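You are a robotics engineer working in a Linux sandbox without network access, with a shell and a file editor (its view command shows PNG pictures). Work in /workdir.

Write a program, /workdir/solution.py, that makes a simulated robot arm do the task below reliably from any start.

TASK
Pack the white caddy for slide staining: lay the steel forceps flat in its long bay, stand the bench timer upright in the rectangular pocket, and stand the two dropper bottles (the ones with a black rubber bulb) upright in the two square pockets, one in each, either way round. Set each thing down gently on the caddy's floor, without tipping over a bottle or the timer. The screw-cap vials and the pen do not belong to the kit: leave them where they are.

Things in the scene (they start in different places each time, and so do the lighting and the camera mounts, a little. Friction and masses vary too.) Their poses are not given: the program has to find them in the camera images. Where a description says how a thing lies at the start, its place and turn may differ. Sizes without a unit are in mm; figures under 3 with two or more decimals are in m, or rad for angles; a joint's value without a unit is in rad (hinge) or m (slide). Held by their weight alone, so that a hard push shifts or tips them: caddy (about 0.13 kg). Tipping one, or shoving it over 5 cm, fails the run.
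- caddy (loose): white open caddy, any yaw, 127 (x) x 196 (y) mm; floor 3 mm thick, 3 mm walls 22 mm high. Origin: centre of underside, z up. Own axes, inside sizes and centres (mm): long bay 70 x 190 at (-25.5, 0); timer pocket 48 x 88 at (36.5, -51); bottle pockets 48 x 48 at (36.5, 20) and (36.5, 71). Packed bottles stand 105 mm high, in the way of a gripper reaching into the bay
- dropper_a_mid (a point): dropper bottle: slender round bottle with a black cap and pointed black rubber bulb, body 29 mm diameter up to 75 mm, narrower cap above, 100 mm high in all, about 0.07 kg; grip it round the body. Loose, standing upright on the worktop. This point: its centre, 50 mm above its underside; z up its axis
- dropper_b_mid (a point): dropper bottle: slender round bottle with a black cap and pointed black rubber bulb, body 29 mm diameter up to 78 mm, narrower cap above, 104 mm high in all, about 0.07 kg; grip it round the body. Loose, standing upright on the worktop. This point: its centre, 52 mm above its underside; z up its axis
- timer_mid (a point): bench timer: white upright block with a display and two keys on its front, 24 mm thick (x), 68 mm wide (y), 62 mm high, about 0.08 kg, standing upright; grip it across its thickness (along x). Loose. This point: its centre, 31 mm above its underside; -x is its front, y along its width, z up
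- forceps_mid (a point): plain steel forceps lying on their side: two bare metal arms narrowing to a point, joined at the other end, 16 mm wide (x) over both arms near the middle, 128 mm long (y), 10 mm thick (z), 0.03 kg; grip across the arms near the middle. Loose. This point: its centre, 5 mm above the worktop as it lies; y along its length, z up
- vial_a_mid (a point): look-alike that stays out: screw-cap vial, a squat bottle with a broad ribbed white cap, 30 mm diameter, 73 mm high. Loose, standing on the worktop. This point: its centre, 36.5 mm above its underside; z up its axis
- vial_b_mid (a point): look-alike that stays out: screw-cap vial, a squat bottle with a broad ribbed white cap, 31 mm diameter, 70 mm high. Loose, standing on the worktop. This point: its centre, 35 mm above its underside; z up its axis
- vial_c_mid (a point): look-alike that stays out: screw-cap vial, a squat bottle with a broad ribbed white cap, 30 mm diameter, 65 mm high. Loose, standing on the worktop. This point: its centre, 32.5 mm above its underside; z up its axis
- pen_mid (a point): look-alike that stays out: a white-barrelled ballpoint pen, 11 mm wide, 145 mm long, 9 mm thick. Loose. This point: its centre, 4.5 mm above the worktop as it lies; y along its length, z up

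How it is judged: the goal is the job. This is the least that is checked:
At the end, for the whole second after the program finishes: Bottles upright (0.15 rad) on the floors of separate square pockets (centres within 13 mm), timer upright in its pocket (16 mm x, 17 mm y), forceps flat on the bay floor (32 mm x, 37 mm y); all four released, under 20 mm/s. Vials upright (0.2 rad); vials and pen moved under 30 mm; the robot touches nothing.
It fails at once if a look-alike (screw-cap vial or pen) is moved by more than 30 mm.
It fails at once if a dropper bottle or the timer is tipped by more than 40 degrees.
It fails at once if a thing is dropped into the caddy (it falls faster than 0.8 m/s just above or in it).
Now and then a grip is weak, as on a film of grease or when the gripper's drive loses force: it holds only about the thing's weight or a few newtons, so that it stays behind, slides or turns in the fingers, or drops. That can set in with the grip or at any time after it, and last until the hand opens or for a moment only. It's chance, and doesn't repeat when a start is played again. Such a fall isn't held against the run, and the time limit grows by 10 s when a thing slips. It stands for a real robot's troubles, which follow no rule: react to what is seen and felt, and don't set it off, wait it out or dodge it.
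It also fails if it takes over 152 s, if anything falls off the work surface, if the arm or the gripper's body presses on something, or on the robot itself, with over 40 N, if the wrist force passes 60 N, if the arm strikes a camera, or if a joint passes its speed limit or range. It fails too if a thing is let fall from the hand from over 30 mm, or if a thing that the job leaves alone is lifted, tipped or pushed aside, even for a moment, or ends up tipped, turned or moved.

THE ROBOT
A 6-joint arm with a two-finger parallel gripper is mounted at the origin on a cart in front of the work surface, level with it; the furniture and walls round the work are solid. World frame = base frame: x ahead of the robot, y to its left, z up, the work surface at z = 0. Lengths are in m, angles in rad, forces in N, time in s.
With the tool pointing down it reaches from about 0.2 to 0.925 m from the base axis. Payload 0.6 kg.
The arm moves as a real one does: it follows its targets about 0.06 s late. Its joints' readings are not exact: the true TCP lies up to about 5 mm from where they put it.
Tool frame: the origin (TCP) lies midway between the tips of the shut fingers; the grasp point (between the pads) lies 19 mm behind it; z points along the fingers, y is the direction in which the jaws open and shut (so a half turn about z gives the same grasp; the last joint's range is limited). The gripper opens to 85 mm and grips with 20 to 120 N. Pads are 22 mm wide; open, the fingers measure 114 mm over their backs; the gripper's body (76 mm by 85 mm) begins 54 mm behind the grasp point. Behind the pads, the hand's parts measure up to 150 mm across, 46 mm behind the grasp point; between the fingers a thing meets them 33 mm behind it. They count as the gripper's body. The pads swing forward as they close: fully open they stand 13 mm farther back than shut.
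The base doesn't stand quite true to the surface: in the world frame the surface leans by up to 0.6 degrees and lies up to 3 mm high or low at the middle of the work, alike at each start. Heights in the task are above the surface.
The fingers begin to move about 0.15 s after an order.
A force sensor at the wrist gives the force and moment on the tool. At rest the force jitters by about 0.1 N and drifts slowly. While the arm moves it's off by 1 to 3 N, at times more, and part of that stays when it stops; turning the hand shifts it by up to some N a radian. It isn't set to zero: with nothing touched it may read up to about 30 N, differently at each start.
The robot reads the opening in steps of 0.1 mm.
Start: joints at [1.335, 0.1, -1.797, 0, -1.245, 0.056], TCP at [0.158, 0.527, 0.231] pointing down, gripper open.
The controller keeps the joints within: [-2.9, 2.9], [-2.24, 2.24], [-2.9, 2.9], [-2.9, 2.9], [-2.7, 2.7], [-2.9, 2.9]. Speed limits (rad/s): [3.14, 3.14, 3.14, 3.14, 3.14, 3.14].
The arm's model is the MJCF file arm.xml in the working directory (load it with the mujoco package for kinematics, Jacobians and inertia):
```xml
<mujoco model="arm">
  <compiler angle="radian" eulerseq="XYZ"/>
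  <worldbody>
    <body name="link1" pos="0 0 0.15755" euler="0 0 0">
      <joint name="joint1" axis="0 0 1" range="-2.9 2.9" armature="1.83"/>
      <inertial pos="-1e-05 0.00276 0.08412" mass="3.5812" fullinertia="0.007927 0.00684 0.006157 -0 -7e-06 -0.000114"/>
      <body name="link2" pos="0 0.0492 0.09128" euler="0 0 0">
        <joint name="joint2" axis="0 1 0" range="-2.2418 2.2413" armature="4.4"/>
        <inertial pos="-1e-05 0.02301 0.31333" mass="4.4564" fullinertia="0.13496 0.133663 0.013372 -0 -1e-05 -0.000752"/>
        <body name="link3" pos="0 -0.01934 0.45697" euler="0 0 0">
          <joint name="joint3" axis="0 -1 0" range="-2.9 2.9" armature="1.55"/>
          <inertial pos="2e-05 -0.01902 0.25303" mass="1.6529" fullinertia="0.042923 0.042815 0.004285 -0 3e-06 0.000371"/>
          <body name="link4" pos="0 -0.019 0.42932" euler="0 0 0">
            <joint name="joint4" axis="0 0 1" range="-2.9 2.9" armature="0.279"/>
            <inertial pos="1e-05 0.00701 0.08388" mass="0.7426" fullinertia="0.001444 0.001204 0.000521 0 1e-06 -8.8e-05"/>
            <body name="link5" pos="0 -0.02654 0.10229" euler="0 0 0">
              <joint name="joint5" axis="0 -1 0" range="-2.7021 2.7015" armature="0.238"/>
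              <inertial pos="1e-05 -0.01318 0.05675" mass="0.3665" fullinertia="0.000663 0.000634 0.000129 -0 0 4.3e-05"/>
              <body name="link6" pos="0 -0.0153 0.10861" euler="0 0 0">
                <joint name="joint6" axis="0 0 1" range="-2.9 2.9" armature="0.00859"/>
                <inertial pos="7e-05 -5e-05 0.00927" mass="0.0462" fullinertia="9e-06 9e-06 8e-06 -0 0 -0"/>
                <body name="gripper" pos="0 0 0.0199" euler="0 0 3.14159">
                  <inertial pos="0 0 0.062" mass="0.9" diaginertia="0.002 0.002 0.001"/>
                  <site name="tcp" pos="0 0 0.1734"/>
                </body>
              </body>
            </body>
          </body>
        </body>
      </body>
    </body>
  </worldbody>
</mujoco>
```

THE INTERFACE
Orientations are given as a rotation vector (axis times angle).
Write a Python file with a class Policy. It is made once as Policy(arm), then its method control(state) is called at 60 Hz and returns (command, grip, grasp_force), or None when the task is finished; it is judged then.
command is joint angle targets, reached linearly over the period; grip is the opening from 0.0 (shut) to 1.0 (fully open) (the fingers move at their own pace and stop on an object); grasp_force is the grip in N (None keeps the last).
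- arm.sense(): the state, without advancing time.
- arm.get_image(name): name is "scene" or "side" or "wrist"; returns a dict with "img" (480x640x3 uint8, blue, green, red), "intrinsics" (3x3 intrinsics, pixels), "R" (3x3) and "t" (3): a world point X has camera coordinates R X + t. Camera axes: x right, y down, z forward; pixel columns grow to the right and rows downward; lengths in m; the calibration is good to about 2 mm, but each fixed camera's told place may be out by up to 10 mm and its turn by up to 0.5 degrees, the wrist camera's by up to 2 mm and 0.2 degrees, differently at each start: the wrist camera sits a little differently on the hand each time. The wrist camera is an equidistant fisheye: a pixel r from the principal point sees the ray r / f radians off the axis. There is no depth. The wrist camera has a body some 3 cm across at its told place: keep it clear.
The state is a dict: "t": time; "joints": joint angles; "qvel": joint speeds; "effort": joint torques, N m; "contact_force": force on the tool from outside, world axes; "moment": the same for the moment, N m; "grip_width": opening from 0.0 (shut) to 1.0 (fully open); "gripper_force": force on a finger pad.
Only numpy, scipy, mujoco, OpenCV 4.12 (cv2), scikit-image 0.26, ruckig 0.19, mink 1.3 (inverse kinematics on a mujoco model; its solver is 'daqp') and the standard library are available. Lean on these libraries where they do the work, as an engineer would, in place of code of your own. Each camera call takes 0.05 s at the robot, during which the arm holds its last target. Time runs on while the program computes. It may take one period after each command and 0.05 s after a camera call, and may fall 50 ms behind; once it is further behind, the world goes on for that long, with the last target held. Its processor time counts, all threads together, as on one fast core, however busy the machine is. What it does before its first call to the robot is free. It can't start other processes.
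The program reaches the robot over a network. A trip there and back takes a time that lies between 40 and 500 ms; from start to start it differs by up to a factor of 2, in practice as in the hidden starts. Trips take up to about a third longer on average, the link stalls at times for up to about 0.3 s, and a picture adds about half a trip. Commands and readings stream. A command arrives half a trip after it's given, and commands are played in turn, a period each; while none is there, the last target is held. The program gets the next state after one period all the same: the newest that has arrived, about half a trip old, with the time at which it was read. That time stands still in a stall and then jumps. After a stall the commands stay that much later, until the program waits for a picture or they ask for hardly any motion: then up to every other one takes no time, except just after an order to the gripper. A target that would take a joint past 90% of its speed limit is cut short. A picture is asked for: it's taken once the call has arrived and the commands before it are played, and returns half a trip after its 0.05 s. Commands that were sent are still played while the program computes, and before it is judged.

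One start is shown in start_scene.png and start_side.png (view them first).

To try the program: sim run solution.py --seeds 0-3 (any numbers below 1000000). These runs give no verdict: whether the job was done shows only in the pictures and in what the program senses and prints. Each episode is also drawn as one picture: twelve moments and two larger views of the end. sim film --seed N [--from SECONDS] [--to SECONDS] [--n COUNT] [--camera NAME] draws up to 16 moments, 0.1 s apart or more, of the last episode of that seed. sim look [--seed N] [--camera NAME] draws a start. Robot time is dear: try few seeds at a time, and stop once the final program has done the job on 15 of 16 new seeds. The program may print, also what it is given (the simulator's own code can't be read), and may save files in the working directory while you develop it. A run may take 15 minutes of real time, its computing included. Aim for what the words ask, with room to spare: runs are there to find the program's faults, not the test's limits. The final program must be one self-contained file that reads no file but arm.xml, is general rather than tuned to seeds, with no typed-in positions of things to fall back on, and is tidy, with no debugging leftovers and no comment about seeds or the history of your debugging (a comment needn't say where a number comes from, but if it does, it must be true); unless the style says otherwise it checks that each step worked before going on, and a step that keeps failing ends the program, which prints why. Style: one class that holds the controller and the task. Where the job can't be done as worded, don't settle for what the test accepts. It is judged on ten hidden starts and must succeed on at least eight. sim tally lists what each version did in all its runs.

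View /workdir/start_scene.png

View /workdir/start_side.png

```bash
cd /workdir; ls -la; cat arm.xml | head -5; sim --help; sim run --help; sim look --help; sim film --help; nproc; python -V
```

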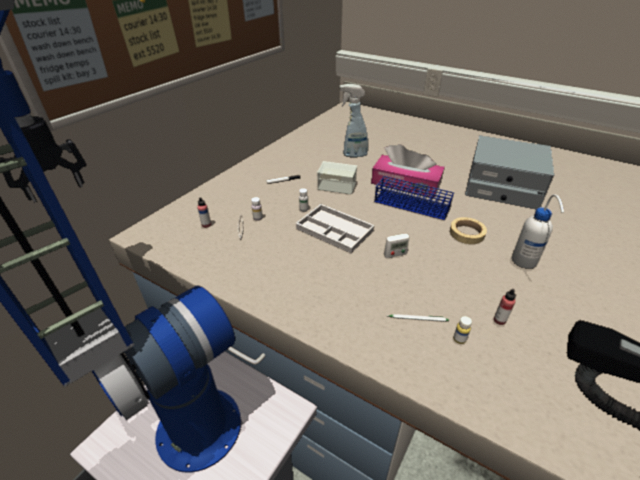

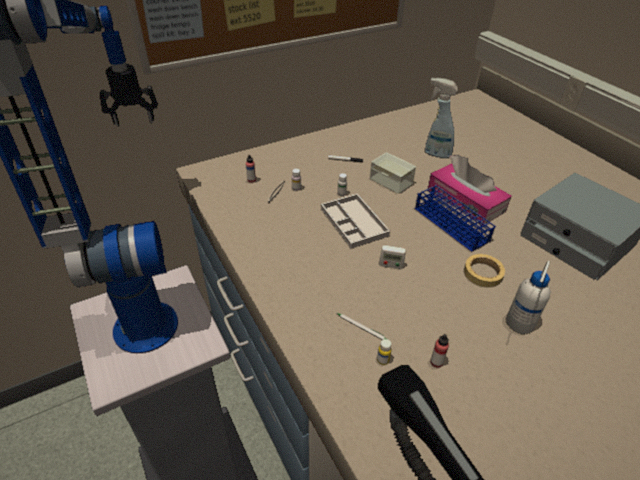

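```text
total 976
drwxr-xr-x  3 agent agent   4096 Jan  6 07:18 .
drwxr-xr-x 23 root  root    4096 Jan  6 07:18 ..
-rw-r--r--  1 agent agent   2065 Jan  1  1970 arm.xml
drwxr-xr-x  2 agent agent   4096 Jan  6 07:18 pics
-rw-r--r--  1 agent agent 433301 Jan  1  1970 start_scene.png
-rw-r--r--  1 agent agent 545984 Jan  1  1970 start_side.png
<mujoco model="arm">
  <compiler angle="radian" eulerseq="XYZ"/>
  <worldbody>
    <body name="link1" pos="0 0 0.15755" euler="0 0 0">
      <joint name="joint1" axis="0 0 1" range="-2.9 2.9" armature="1.83"/>
usage: sim [-h] {run,look,film,tally} ...

positional arguments:
  {run,look,film,tally}

options:
  -h, --help            show this help message and exit
usage: sim run [-h] [--seeds SEEDS] [--film] program

positional arguments:
  program

options:
  -h, --help     show this help message and exit
  --seeds SEEDS
  --film
usage: sim look [-h] [--seed SEED] [--camera CAMERA]

options:
  -h, --help       show this help message and exit
  --seed SEED
  --camera CAMERA
usage: sim film [-h] [--seed SEED] [--from START] [--to STOP] [--n N]
                [--camera CAMERA]

options:
  -h, --help       show this help message and exit
  --seed SEED
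  --from START
  --to STOP
  --n N
  --camera CAMERA
4
Python 3.13.15
```

```bash
cd /workdir; for s in 1 2 3 4 5 6; do sim look --seed $s; done; sim look --seed 1 --camera wrist; ls pics; sim tally
```

```text
picture: /workdir/pics/look_1.png
picture: /workdir/pics/look_2.png
picture: /workdir/pics/look_3.png
picture: /workdir/pics/look_4.png
picture: /workdir/pics/look_5.png
picture: /workdir/pics/look_6.png
picture: /workdir/pics/look_7.png
look_1.png
look_2.png
look_3.png
look_4.png
look_5.png
look_6.png
look_7.png
no runs yet
```

```bash
cd /workdir; python -c "
import cv2,numpy as np
I=[cv2.imread(f'pics/look_{i}.png') for i in range(1,8)]
print([i.shape for i in I])
cv2.imwrite('m.png',np.vstack([np.hstack(I[0:3]),np.hstack(I[3:6])]))"
```

View /workdir/m.png

View /workdir/pics/look_7.png

```text
[(480, 640, 3), (480, 640, 3), (480, 640, 3), (480, 640, 3), (480, 640, 3), (480, 640, 3), (480, 640, 3)]
```

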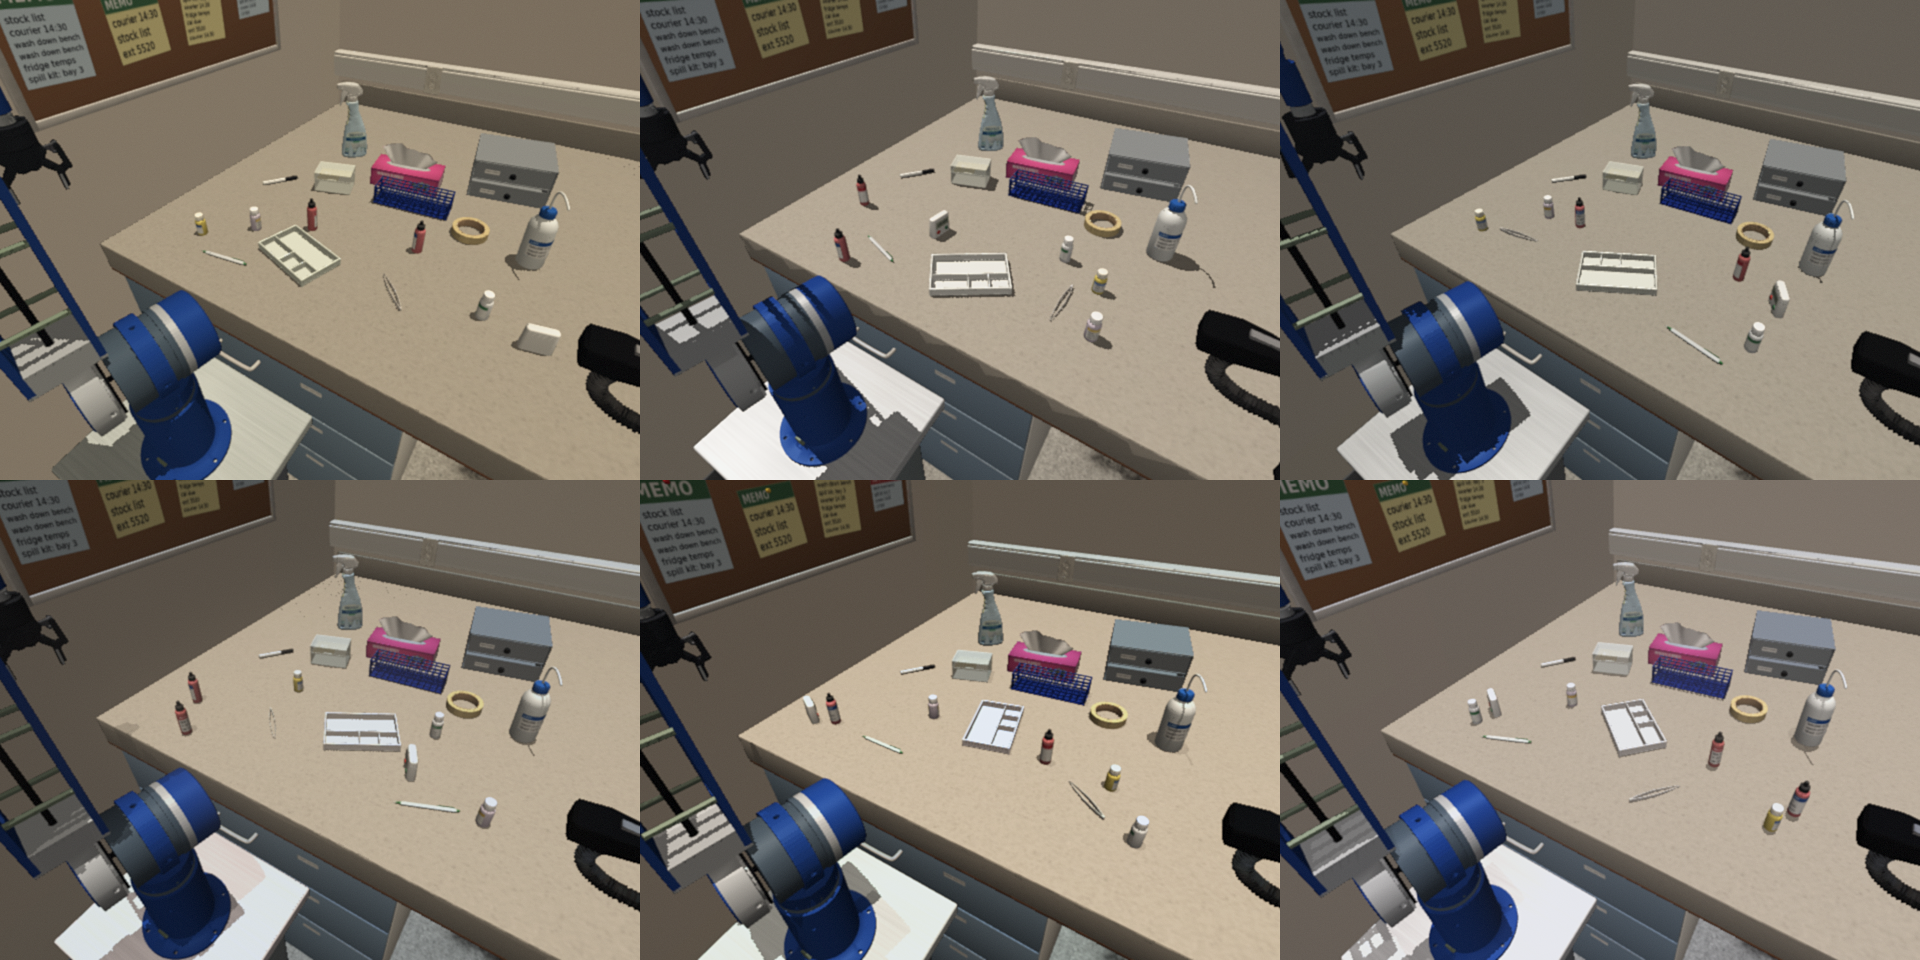

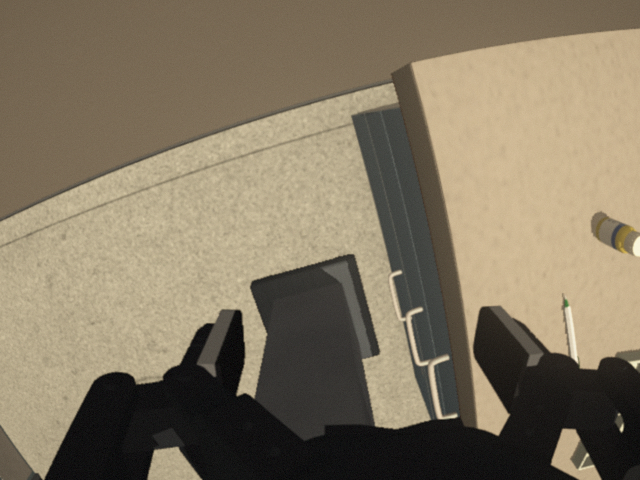

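```bash
mkdir -p /workdir/dev/data; cd /workdir; cat > dev/probe.py <<'E'
import numpy as np, mujoco, pickle, time, os
np.set_printoptions(precision=4,suppress=True)
class Policy:
    def __init__(s,arm):
        s.arm=arm; s.m=mujoco.MjModel.from_xml_path('arm.xml'); s.d=mujoco.MjData(s.m); s.g=s.run()
    def control(s,st):
        s.st=st
        return next(s.g,None)
    def run(s):
        print(s.st, os.getcwd())
        q=np.array(s.st['joints']); s.d.qpos[:]=q; mujoco.mj_kinematics(s.m,s.d)
        p=s.d.site_xpos[0]; R=s.d.site_xmat[0].reshape(3,3); print(p,R)
        out={}
        for n in ['scene','side','wrist']:
            im=s.arm.get_image(n); out[n]=im
            print(n,s.arm.sense()['t'],im.keys(),im['intrinsics'],im['R'],-im['R'].T@im['t'])
        print('cam in tool',R.T@(-im['R'].T@im['t']-p),R.T@im['R'].T)
        pickle.dump(out,open('dev/data/probe.pk','wb'))
        for i in range(60):
            yield q,0.0,20
            if i%4==0: print(i,s.st['t'],s.st['grip_width'],s.st['gripper_force'],s.st['contact_force'])
E
sim run dev/probe.py --seeds 1
```

```text
seed 1: ran (2.87 s)
  peaks (forces smoothed over 0.04 s; joint_speed as a share of its limit): {'wrist_N': 0.08, 'joint_speed': 0.0}
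  printed:
    {'t': 0.0, 'joints': array([ 1.3354,  0.1003, -1.7971,  0.0001, -1.2447,  0.0564]), 'qvel': array([-0.0006,  0.0007, -0.0022, -0.0003,  0.0028,  0.0028]), 'effort': array([ -0.0783, -16.8163,  14.8584,  -0.4594,   0.0349,   0.0081]), 'contact_force': array([ 0.9224, -5.7671, -2.6307]), 'moment': array([-0.0599,  0.0235, -0.0623]), 'gripper_force': 0.0, 'grip_width': 1.0005386416861828} /workdir
    [0.1582 0.5267 0.231 ] [[ 0.2877  0.9577 -0.0002]
     [ 0.9577 -0.2877 -0.0006]
     [-0.0006 -0.     -1.    ]]
    scene 0.1167 dict_keys(['img', 'intrinsics', 'R', 't']) [[389.9948   0.     328.198 ]
     [  0.     389.9948 242.7223]
     [  0.       0.       1.    ]] [[ 0.5217 -0.8531 -0.0018]
     [-0.5364 -0.3264 -0.7783]
     [ 0.6634  0.407  -0.6279]] [-0.1325 -0.3704  0.6879]
    side 0.2917 dict_keys(['img', 'intrinsics', 'R', 't']) [[477.6486   0.     320.9226]
     [  0.     477.6486 237.106 ]
     [  0.       0.       1.    ]] [[ 0.8503 -0.5262 -0.0095]
     [-0.3668 -0.5794 -0.7278]
     [ 0.3775  0.6224 -0.6857]] [ 0.009  -0.8179  0.9484]
    wrist 0.4667 dict_keys(['img', 'intrinsics', 'R', 't']) [[415.861    0.     312.5438]
     [  0.     415.861  238.5394]
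     [  0.       0.       1.    ]] [[ 0.9576 -0.288   0.0006]
     [-0.2761 -0.9175  0.2862]
     [-0.0819 -0.2742 -0.9582]] [0.1606 0.6011 0.3729]
    cam in tool [ 0.0718 -0.0191 -0.142 ] [[-0.0003 -0.9583 -0.2856]
     [ 1.     -0.0005  0.0005]
     [-0.0006 -0.2856  0.9583]]
    0 0.4833 1.0005386416861828 0.0 [ 0.9572 -5.8496 -2.6921]
    4 0.55 1.0005386416861828 0.0 [ 0.9163 -5.7623 -2.4639]
    8 0.6083 1.0005386416861828 0.0 [ 0.9198 -5.7301 -2.8718]
    12 0.675 1.0005386416861828 0.0 [ 0.7793 -5.7545 -2.7069]
    16 0.7417 0.9344964871194379 0.0 [ 0.9293 -5.8508 -2.6706]
    20 0.8167 0.8172716627634661 0.0 [ 0.8233 -5.6576 -2.7526]
    24 0.8833 0.705 0.0 [ 0.8716 -5.7002 -2.7744]
    28 0.9333 0.6191451990632318 0.0 [ 0.8268 -5.6024 -2.6669]
    32 1.0167 0.4688992974238876 0.0 [ 0.9577 -5.7085 -2.5944]
    36 1.0833 0.34672131147540985 0.0 [ 0.9252 -5.6988 -2.6523]
    40 1.15 0.22124121779859485 0.0 [ 0.9165 -5.6915 -2.6985]
    44 1.2167 0.0990632318501171 0.0 [ 0.8786 -5.8132 -2.6683]
    48 1.2833 0.004953161592505855 0.0 [ 0.8741 -5.7116 -2.6679]
    52 1.35 0.0 0.0 [ 0.9386 -5.8536 -2.6908]
    56 1.4167 0.0 0.0 [ 0.9417 -5.6957 -2.7373]
seed 1 drawn, picture: /workdir/pics/film_1_1.png
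1 run
```

```bash
cd /workdir; cat > dev/top.py <<'E'
import numpy as np,cv2,pickle
o=pickle.load(open('dev/data/probe.pk','rb'))['scene']
xs=np.arange(1.1,0.2,-.0015); ys=np.arange(.7,-.7,-.0015)
X,Y=np.meshgrid(xs,ys,indexing='ij'); P=np.stack([X,Y,0*X],-1)
c=P@o['R'].T+o['t']; uv=(c/c[...,2:])@o['intrinsics'].T
T=[]
for i in range(1,7):
    t=cv2.remap(cv2.imread(f'pics/look_{i}.png'),uv[...,0].astype('f4'),uv[...,1].astype('f4'),cv2.INTER_LINEAR)
    for x in np.arange(.3,1.1,.1): r=int((1.1-x)/.0015); cv2.line(t,(0,r),(1000,r),(0,255,0),1); cv2.putText(t,'%.1f'%x,(0,r),0,.5,(0,255,255))
    for y in np.arange(-.6,.7,.1): r=int((.7-y)/.0015); cv2.line(t,(r,0),(r,1000),(0,255,0),1); cv2.putText(t,'%.1f'%y,(r,12),0,.5,(0,255,255))
    T.append(t)
cv2.imwrite('m.png',np.vstack([np.hstack(T[i:i+2]) for i in (0,2,4)]))
E
python dev/top.py
```

View /workdir/m.png

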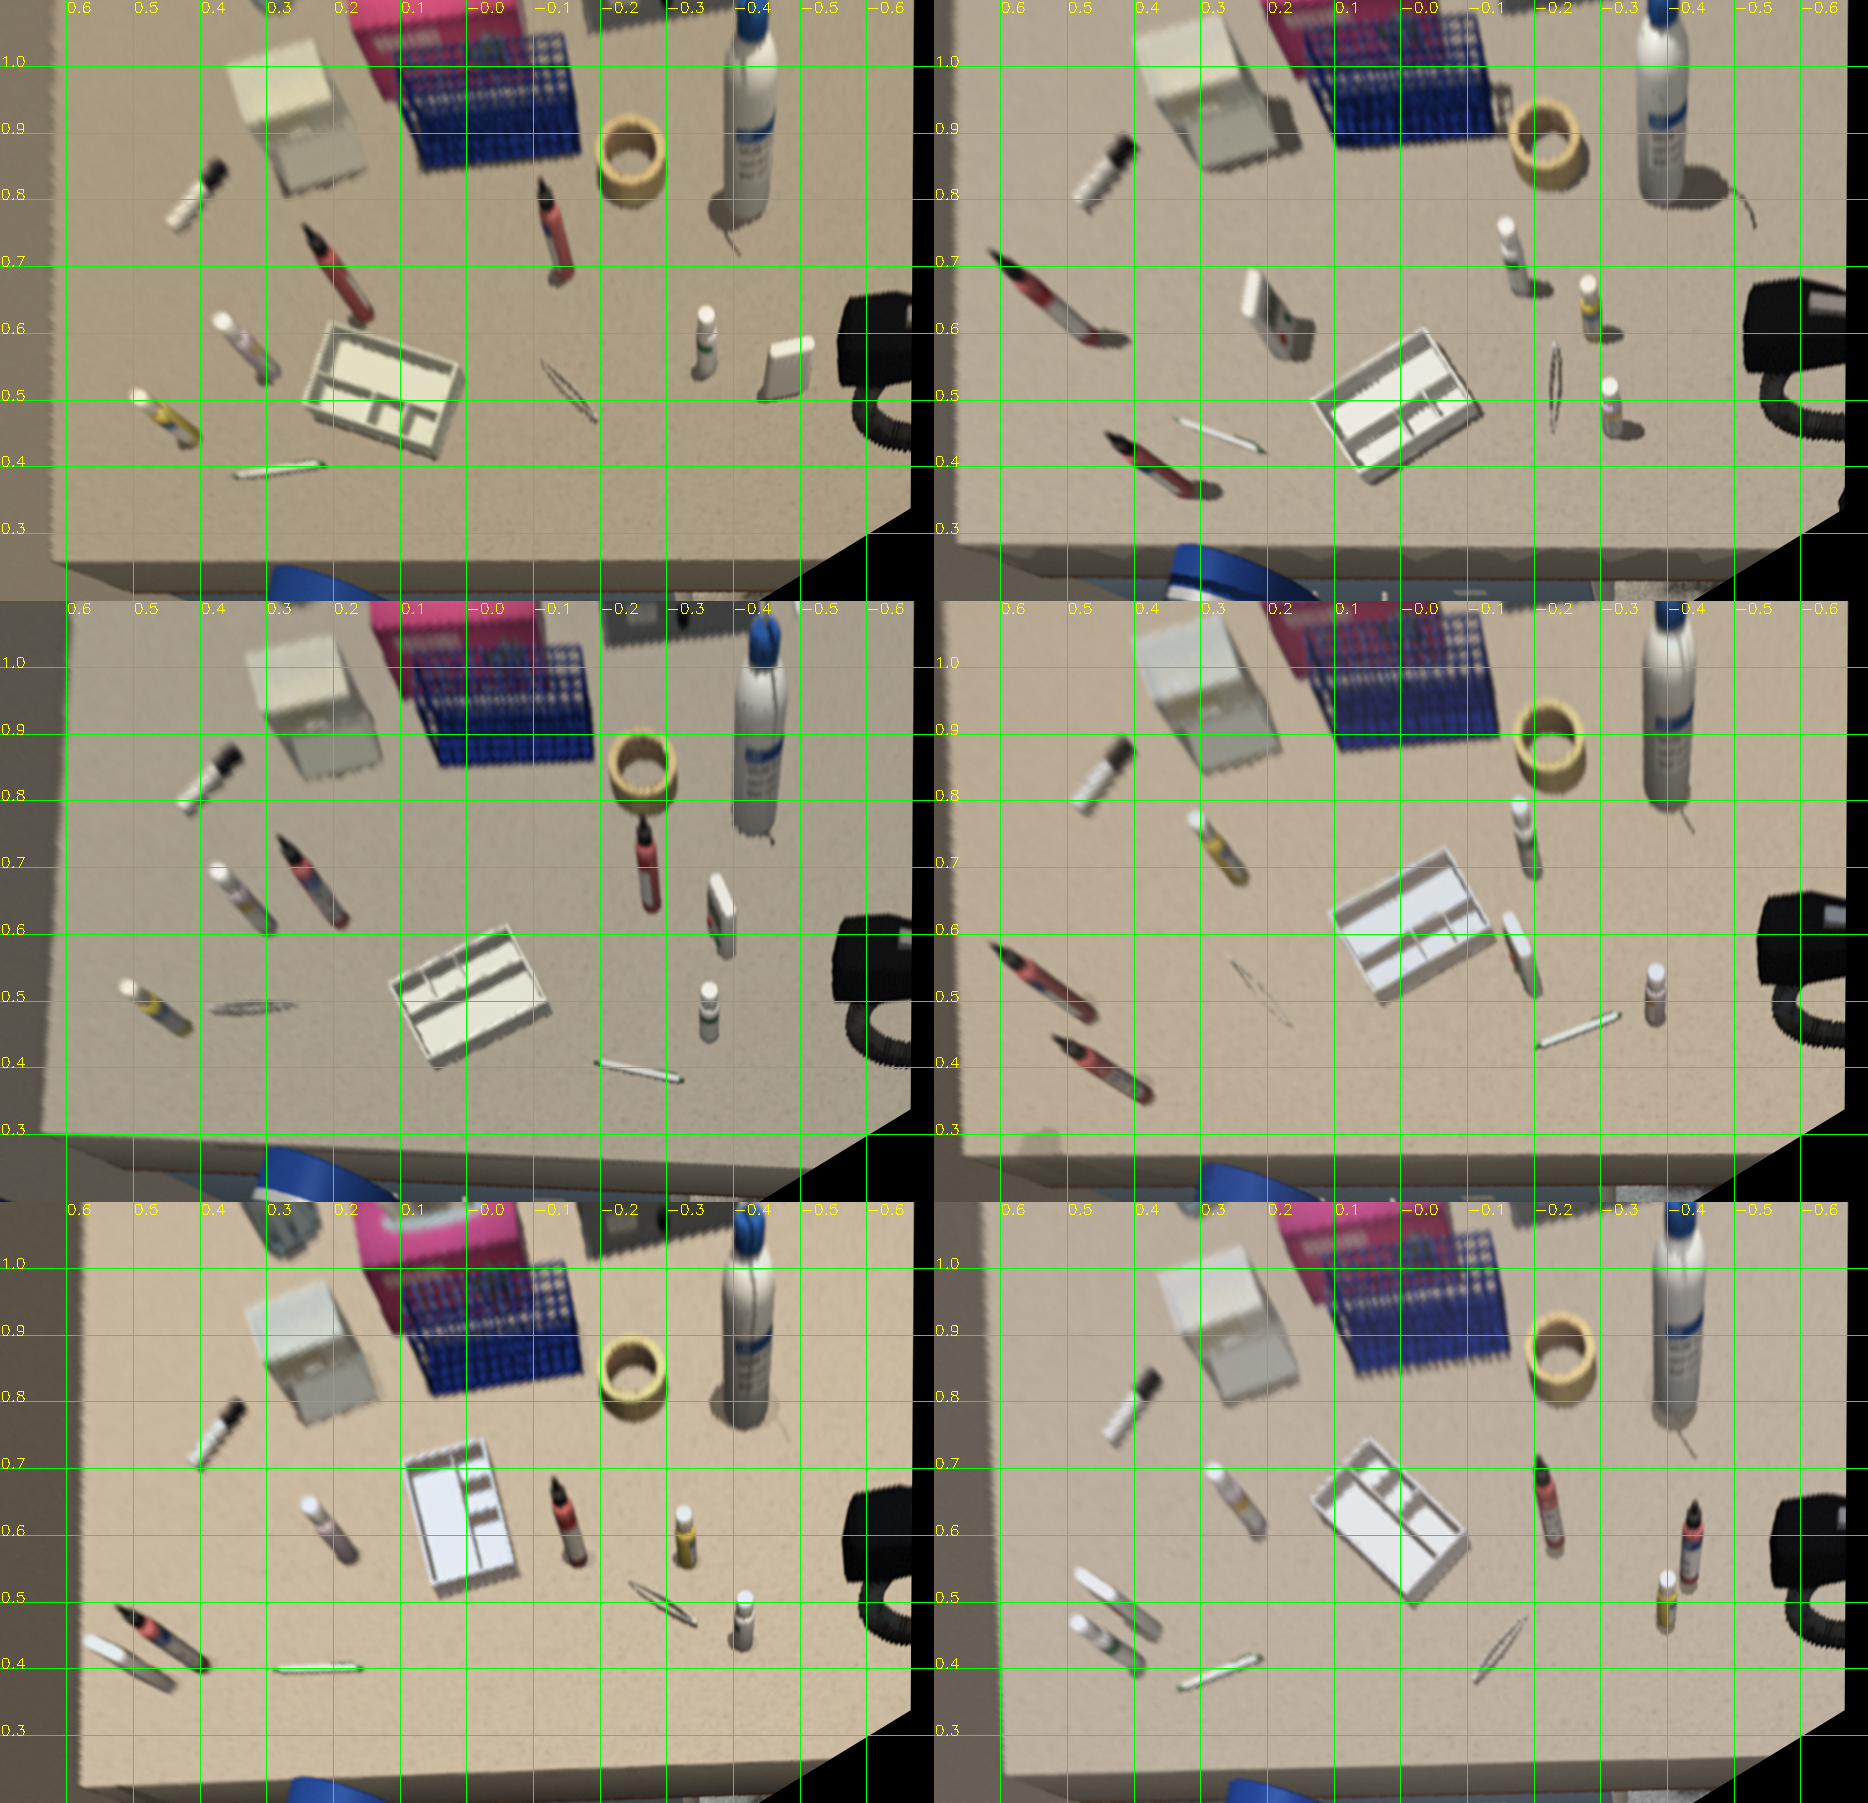

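```bash
cd /workdir; cat > dev/collect.py <<'E'
import numpy as np, mujoco, pickle, time, os, mink, ruckig, glob
from scipy.spatial.transform import Rotation
np.set_printoptions(precision=4,suppress=True)
DT=1/60
class Policy:
    def __init__(s,arm):
        s.arm=arm; s.m=mujoco.MjModel.from_xml_path('arm.xml'); s.d=mujoco.MjData(s.m); s.g=s.run()
        s.cfg=mink.Configuration(s.m); s.task=mink.FrameTask('tcp','site',1.0,0.5); s.grip=1.0
    def control(s,st):
        s.st=st
        return next(s.g,None)
    def fk(s,q):
        s.d.qpos[:]=q; mujoco.mj_kinematics(s.m,s.d); return s.d.site_xpos[0].copy(), s.d.site_xmat[0].reshape(3,3).copy()
    def cmd(s,pose):
        s.pose=pose
        R=Rotation.from_euler('ZX',[pose[3],np.pi]).as_matrix()
        s.task.set_target(mink.SE3.from_rotation_and_translation(mink.SO3.from_matrix(R),pose[:3]))
        for _ in range(2): s.cfg.integrate_inplace(mink.solve_ik(s.cfg,[s.task],DT,'daqp',damping=1e-8),DT)
        return s.cfg.q.copy(),s.grip,20
    def hold(s,T):
        for _ in range(int(T*60)): yield s.cfg.q.copy(),s.grip,20
    def move(s,goal,v=0.5):
        a=s.pose.copy(); d=np.array(goal)-a; L=max(np.linalg.norm(d[:3]),abs(d[3])*0.3,1e-6)
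        i=ruckig.InputParameter(1); i.target_position=[L]; i.max_velocity=[v]; i.max_acceleration=[1.2]; i.max_jerk=[8]
        tr=ruckig.Trajectory(1); ruckig.Ruckig(1).calculate(i,tr)
        for t in np.arange(DT,tr.duration+DT,DT): yield s.cmd(a+d*tr.at_time(min(t,tr.duration))[0][0]/L)
    def run(s):
        q=np.array(s.st['joints']); s.cfg.update(q); p,R=s.fk(q); s.pose=np.r_[p,np.arctan2(R[1,0],R[0,0])]
        out=[dict(s.arm.get_image(n),name=n) for n in('scene','side')]
        n=len(glob.glob('dev/data/sv_*'))
        for y in (0.36,0.18,0,-0.18,-0.36):
            yield from s.move([0.55,y,0.35,0]); yield from s.hold(.2)
            t0=s.st['t']; im=s.arm.get_image('wrist'); out.append(dict(im,name='wrist'))
            p,R=s.fk(s.cfg.q); print(t0,s.arm.sense()['t'],R.T@(-im['R'].T@im['t']-p),Rotation.from_matrix(R.T@im['R'].T).as_rotvec(),s.arm.sense()['joints']-s.cfg.q)
        pickle.dump(out,open(f'dev/data/sv_{n}.pk','wb'))
        if n<2:
            s.grip=0
            yield from s.move([0.32,-0.05,0.2,0]); yield from s.move([0.32,-0.05,0.012,0],.2); yield from s.hold(.8)
            f0=s.st['contact_force'].copy(); log=[]
            while s.pose[2]>-0.012:
                yield s.cmd(s.pose-[0,0,.003*DT,0]); f=s.st['contact_force']-f0
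                log.append([s.st['t'],s.pose[2]*1e3,s.fk(s.st['joints'])[0][2]*1e3,*f])
                if f[2]>10: break
            for _ in range(40):
                yield s.cmd(s.pose+[0,0,.003*DT*(_>20),0]); f=s.st['contact_force']-f0
                log.append([s.st['t'],s.pose[2]*1e3,s.fk(s.st['joints'])[0][2]*1e3,*f])
            L=np.array(log); print(L[:-90:15]); print(L[-90::3])
E
sim run dev/collect.py --seeds 1; sim run dev/collect.py --seeds 2;  for s in 4 5 6; do sim run dev/collect.py --seeds $s; done
```

```text
seed 1: ran (16.66 s)
  peaks (forces smoothed over 0.04 s; joint_speed as a share of its limit): {'wrist_N': 16.54, 'joint_speed': 0.4}
  printed:
    1.9583 2.1167 [ 0.072  -0.019  -0.1419] [-0.2279 -0.2268  1.5595] [ 0.0003  0.0001 -0.0002 -0.0001  0.      0.    ]
    3.25 3.4167 [ 0.0715 -0.0189 -0.142 ] [-0.2276 -0.2273  1.5593] [ 0.0004 -0.0003 -0.0007  0.0004  0.     -0.0001]
    4.5583 4.725 [ 0.0719 -0.0192 -0.142 ] [-0.2283 -0.2263  1.5589] [ 0.0007  0.0002  0.0002 -0.0004  0.     -0.0001]
    5.875 6.0167 [ 0.0717 -0.0195 -0.1418] [-0.2276 -0.2273  1.5587] [ 0.0008 -0.0003 -0.0005  0.0004  0.0001 -0.0001]
    7.1833 7.325 [ 0.072  -0.0193 -0.1421] [-0.2285 -0.2264  1.5587] [ 0.0007 -0.0002  0.0003 -0.0005 -0.0001 -0.0001]
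    [[10.825  11.95   12.2029 -0.0199  0.0481 -0.0021]
     [11.075  11.2    12.1859  0.0274 -0.0794  0.2896]
     [11.325  10.45   11.2463  0.1871  0.0906  0.0001]
     [11.575   9.7    10.2252  0.1024 -0.1509  0.0515]
     [11.825   8.95    9.3849  0.1974 -0.0761  0.0279]
     [12.075   8.2     8.6167  0.244  -0.0388 -0.2325]
     [12.325   7.45    7.867   0.347  -0.1558  0.0317]
     [12.575   6.7     7.1143  0.1631 -0.0275  0.3802]
     [12.825   5.95    6.3677 -0.0474  0.0931  0.2724]
     [13.075   5.2     5.6051  0.0353  0.2348  0.2533]
     [13.325   4.45    4.889   0.2481  0.1317  0.0312]
     [13.575   3.7     4.1411  0.046  -0.0735  0.2083]]
    [[13.775   3.05    3.5314  0.22   -0.0025  0.0413]
     [13.8417  2.9     3.3264  0.2365 -0.0506 -0.2426]
     [13.8917  2.75    3.1798  0.2634 -0.1991 -0.1062]
     [13.9417  2.6     3.0329  0.1003  0.0732 -0.064 ]
     [13.9917  2.45    2.8986  0.3445  0.0113  0.0799]
     [14.0417  2.3     2.7254  0.1887 -0.1281  0.2483]
     [14.0917  2.15    2.5773  0.1016 -0.0176  0.2254]
     [14.1333  2.      2.4626  0.0407  0.0424  0.0076]
     [14.1833  1.85    2.3181  0.5652 -0.1693  0.4351]
     [14.2417  1.7     2.1404  0.0835  0.0888  0.3343]
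     [14.2917  1.55    1.9955  0.1826  0.2574  0.2684]
     [14.3417  1.4     1.8398 -0.0461  0.0785  0.2433]
     [14.3917  1.25    1.6936  0.1258 -0.0085  0.1271]
     [14.4417  1.1     1.5483 -0.0797  0.0924 -0.235 ]
     [14.4917  0.95    1.4302 -0.6361 -0.0621  3.3953]
     [14.5417  0.8     1.3987 -1.1145 -0.0349  7.1341]
     [14.5917  0.65    1.3852 -1.5452 -0.0118  9.3742]
     [14.6417  0.6     1.3826 -2.3921  0.1526 11.5171]
     [14.6833  0.6     1.382  -3.1378  0.1572 13.5109]
     [14.7417  0.6     1.3541 -4.4379  0.2206 16.5031]
     [14.7917  0.6     1.3537 -4.2757  0.2117 16.0438]
     [14.8417  0.6     1.3486 -4.3086  0.2587 16.1225]
     [14.8917  0.6     1.3681 -4.2541  0.3062 15.8825]
     [14.9417  0.6     1.3595 -4.3901  0.3426 16.0018]
     [14.9917  0.7     1.3433 -4.2934  0.4322 16.009 ]
     [15.0417  0.85    1.3612 -4.2177  0.3067 16.0588]
     [15.075   1.      1.354  -4.257   0.432  15.9928]
     [15.1417  1.15    1.3713 -3.7919  0.2126 15.0219]
     [15.1917  1.3     1.3793 -3.4018  0.1004 13.6887]
     [15.2333  1.45    1.3772 -3.0561  0.1688 13.0604]]
seed 1 drawn, picture: /workdir/pics/film_2_1.png
1 run
seed 2: ran (16.83 s)
  peaks (forces smoothed over 0.04 s; joint_speed as a share of its limit): {'wrist_N': 15.92, 'joint_speed': 0.4}
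  printed:
    2.0333 2.175 [ 0.0718 -0.0191 -0.1421] [-0.2275 -0.227   1.5592] [ 0.0005 -0.0002 -0.      0.0001  0.      0.    ]
    3.3167 3.475 [ 0.0715 -0.0191 -0.1419] [-0.2279 -0.227   1.5591] [ 0.0005 -0.0003 -0.0007  0.     -0.     -0.    ]
    4.6167 4.9333 [ 0.0719 -0.0193 -0.142 ] [-0.228  -0.2267  1.5588] [ 0.001   0.0001  0.     -0.0002  0.     -0.0001]
    6.0833 6.225 [ 0.0717 -0.0195 -0.1418] [-0.2276 -0.2272  1.5587] [ 0.0008 -0.0004 -0.0005  0.0003  0.0001 -0.0001]
    7.3917 7.5417 [ 0.072  -0.0193 -0.1421] [-0.2283 -0.2265  1.5588] [ 0.0008 -0.0002  0.0003 -0.0004 -0.0002 -0.0001]
    [[11.025  11.95   12.3934  0.1398  0.0684  0.1665]
     [11.275  11.2    12.2518  0.0357  0.2217  0.2796]
     [11.5333 10.45   11.0456  0.1815 -0.0119 -0.0927]
     [11.7667  9.7    10.1705  0.1062  0.2507  0.2023]
     [12.025   8.95    9.3666  0.1588  0.0775 -0.0083]
     [12.2833  8.2     8.5778  0.1542 -0.0761  0.1465]
     [12.525   7.45    7.8572  0.3326 -0.2079  0.0233]
     [12.775   6.7     7.1051  0.3227  0.247   0.0235]
     [13.0167  5.95    6.3811  0.1127 -0.0205  0.1242]
     [13.2833  5.2     5.5865  0.2344  0.2158 -0.0252]
     [13.5167  4.45    4.8859  0.0778  0.0704  0.0307]
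     [13.775   3.7     4.1104  0.3349  0.2203  0.1838]]
    [[13.975   3.1     3.5102  0.1951  0.0994  0.0313]
     [14.025   2.95    3.3694  0.0665  0.0712 -0.0959]
     [14.075   2.8     3.2115  0.3112  0.0296  0.1214]
     [14.125   2.65    3.0603  0.2397 -0.0169 -0.1516]
     [14.175   2.5     2.8997  0.2272  0.1287  0.135 ]
     [14.225   2.35    2.7689  0.0733 -0.0004 -0.0285]
     [14.275   2.2     2.6133  0.0999  0.1022 -0.0891]
     [14.3333  2.05    2.4299  0.2557  0.4298  0.012 ]
     [14.375   1.9     2.309   0.3089 -0.0482 -0.1125]
     [14.425   1.75    2.1473  0.3051  0.005   0.0698]
     [14.475   1.6     2.0238  0.1301  0.0463  0.0262]
     [14.5333  1.45    1.8386 -0.0209  0.0963 -0.3205]
     [14.5833  1.3     1.6801 -0.015   0.3322 -0.0772]
     [14.6333  1.15    1.5396  0.0664  0.2046  0.2335]
     [14.675   1.      1.4451 -0.3444  0.2118  2.3756]
     [14.725   0.85    1.4087 -0.9567 -0.0432  6.5872]
     [14.7833  0.7     1.3803 -1.5026  0.1015  9.2645]
     [14.8167  0.65    1.3816 -2.0084  0.1352 10.7562]
     [14.875   0.65    1.3842 -3.0096  0.3299 13.3598]
     [14.925   0.65    1.3644 -4.0952  0.4451 15.4915]
     [14.9833  0.65    1.3667 -4.1021  0.3784 15.4816]
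     [15.025   0.65    1.3685 -4.0932  0.4648 15.3109]
     [15.0833  0.65    1.3746 -4.1615  0.3845 15.3834]
     [15.1333  0.65    1.3799 -4.0581  0.3316 15.4529]
     [15.1667  0.75    1.3612 -4.0689  0.5    15.3763]
     [15.225   0.9     1.3499 -3.9634  0.3599 15.3253]
     [15.275   1.05    1.3678 -3.8456  0.3999 14.9659]
     [15.325   1.2     1.3818 -3.3931  0.4694 14.1401]
     [15.375   1.35    1.3673 -3.012   0.3856 12.8917]
     [15.425   1.5     1.3849 -2.4206  0.2699 11.8507]]
seed 2 drawn, picture: /workdir/pics/film_3_2.png
1 run
seed 4: ran (8.77 s)
  peaks (forces smoothed over 0.04 s; joint_speed as a share of its limit): {'wrist_N': 4.14, 'joint_speed': 0.28}
  printed:
    1.9333 2.1167 [ 0.0719 -0.019  -0.1419] [-0.2279 -0.2272  1.5595] [ 0.0004 -0.     -0.0003  0.0002  0.      0.0001]
    3.2667 3.425 [ 0.0716 -0.019  -0.142 ] [-0.2281 -0.2266  1.5591] [ 0.0005 -0.0003 -0.0006 -0.0004 -0.     -0.    ]
    4.5667 4.8167 [ 0.0721 -0.0196 -0.1418] [-0.2273 -0.2276  1.5586] [ 0.0007  0.0004  0.0003  0.0006  0.0001 -0.0001]
    5.9583 6.125 [ 0.0716 -0.0193 -0.1418] [-0.2285 -0.2267  1.5588] [ 0.0008 -0.0004 -0.0005 -0.0005  0.0001 -0.0001]
    7.2583 7.4333 [ 0.072  -0.0193 -0.1421] [-0.2274 -0.2268  1.5588] [ 0.0007 -0.0002  0.0004  0.0004 -0.0001 -0.0001]
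seed 4 drawn, picture: /workdir/pics/film_4_4.png
1 run
seed 5: ran (8.79 s)
  peaks (forces smoothed over 0.04 s; joint_speed as a share of its limit): {'wrist_N': 1.41, 'joint_speed': 0.28}
  printed:
    2.1333 2.2667 [ 0.0717 -0.0192 -0.1421] [-0.2276 -0.2269  1.5591] [ 0.0006 -0.0002 -0.      0.0001  0.      0.    ]
    3.4167 3.5583 [ 0.0716 -0.0187 -0.1422] [-0.2275 -0.2269  1.5596] [ 0.0002 -0.0005 -0.0007  0.     -0.     -0.0001]
    4.7167 4.85 [ 0.0718 -0.0188 -0.142 ] [-0.2278 -0.2268  1.5596] [ 0.0002 -0.      0.0001 -0.0001  0.     -0.0001]
    6.0083 6.1667 [ 0.0718 -0.0195 -0.1417] [-0.2281 -0.2272  1.5586] [ 0.0009 -0.0001 -0.0005 -0.0001  0.0001 -0.0001]
    7.3083 7.4667 [ 0.072  -0.0194 -0.1422] [-0.2276 -0.2266  1.5587] [ 0.0008 -0.0002  0.0003  0.0002 -0.0001 -0.0001]
seed 5 drawn, picture: /workdir/pics/film_5_5.png
1 run
seed 6: ran (8.68 s)
  peaks (forces smoothed over 0.04 s; joint_speed as a share of its limit): {'wrist_N': 4.96, 'joint_speed': 0.28}
  printed:
    1.9333 2.1833 [ 0.0711 -0.0202 -0.141 ] [-0.2292 -0.2278  1.5576] [ 0.0016  0.0001 -0.001   0.0006  0.0001  0.0001]
    3.325 3.45 [ 0.0717 -0.0188 -0.1421] [-0.2279 -0.2263  1.5595] [ 0.0002 -0.0004 -0.0005 -0.0006 -0.     -0.0001]
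    4.6167 4.7583 [ 0.0718 -0.0191 -0.142 ] [-0.2275 -0.2271  1.5592] [ 0.0005 -0.0002 -0.0001  0.0003 -0.     -0.0001]
    5.9 6.0417 [ 0.0718 -0.0194 -0.1416] [-0.2286 -0.227   1.5586] [ 0.0008  0.     -0.0005 -0.0005  0.0001 -0.0001]
    7.2 7.3583 [ 0.072  -0.0194 -0.1422] [-0.2274 -0.2267  1.5587] [ 0.0008 -0.0002  0.0004  0.0003 -0.0001 -0.0001]
seed 6 drawn, picture: /workdir/pics/film_6_6.png
1 run
```

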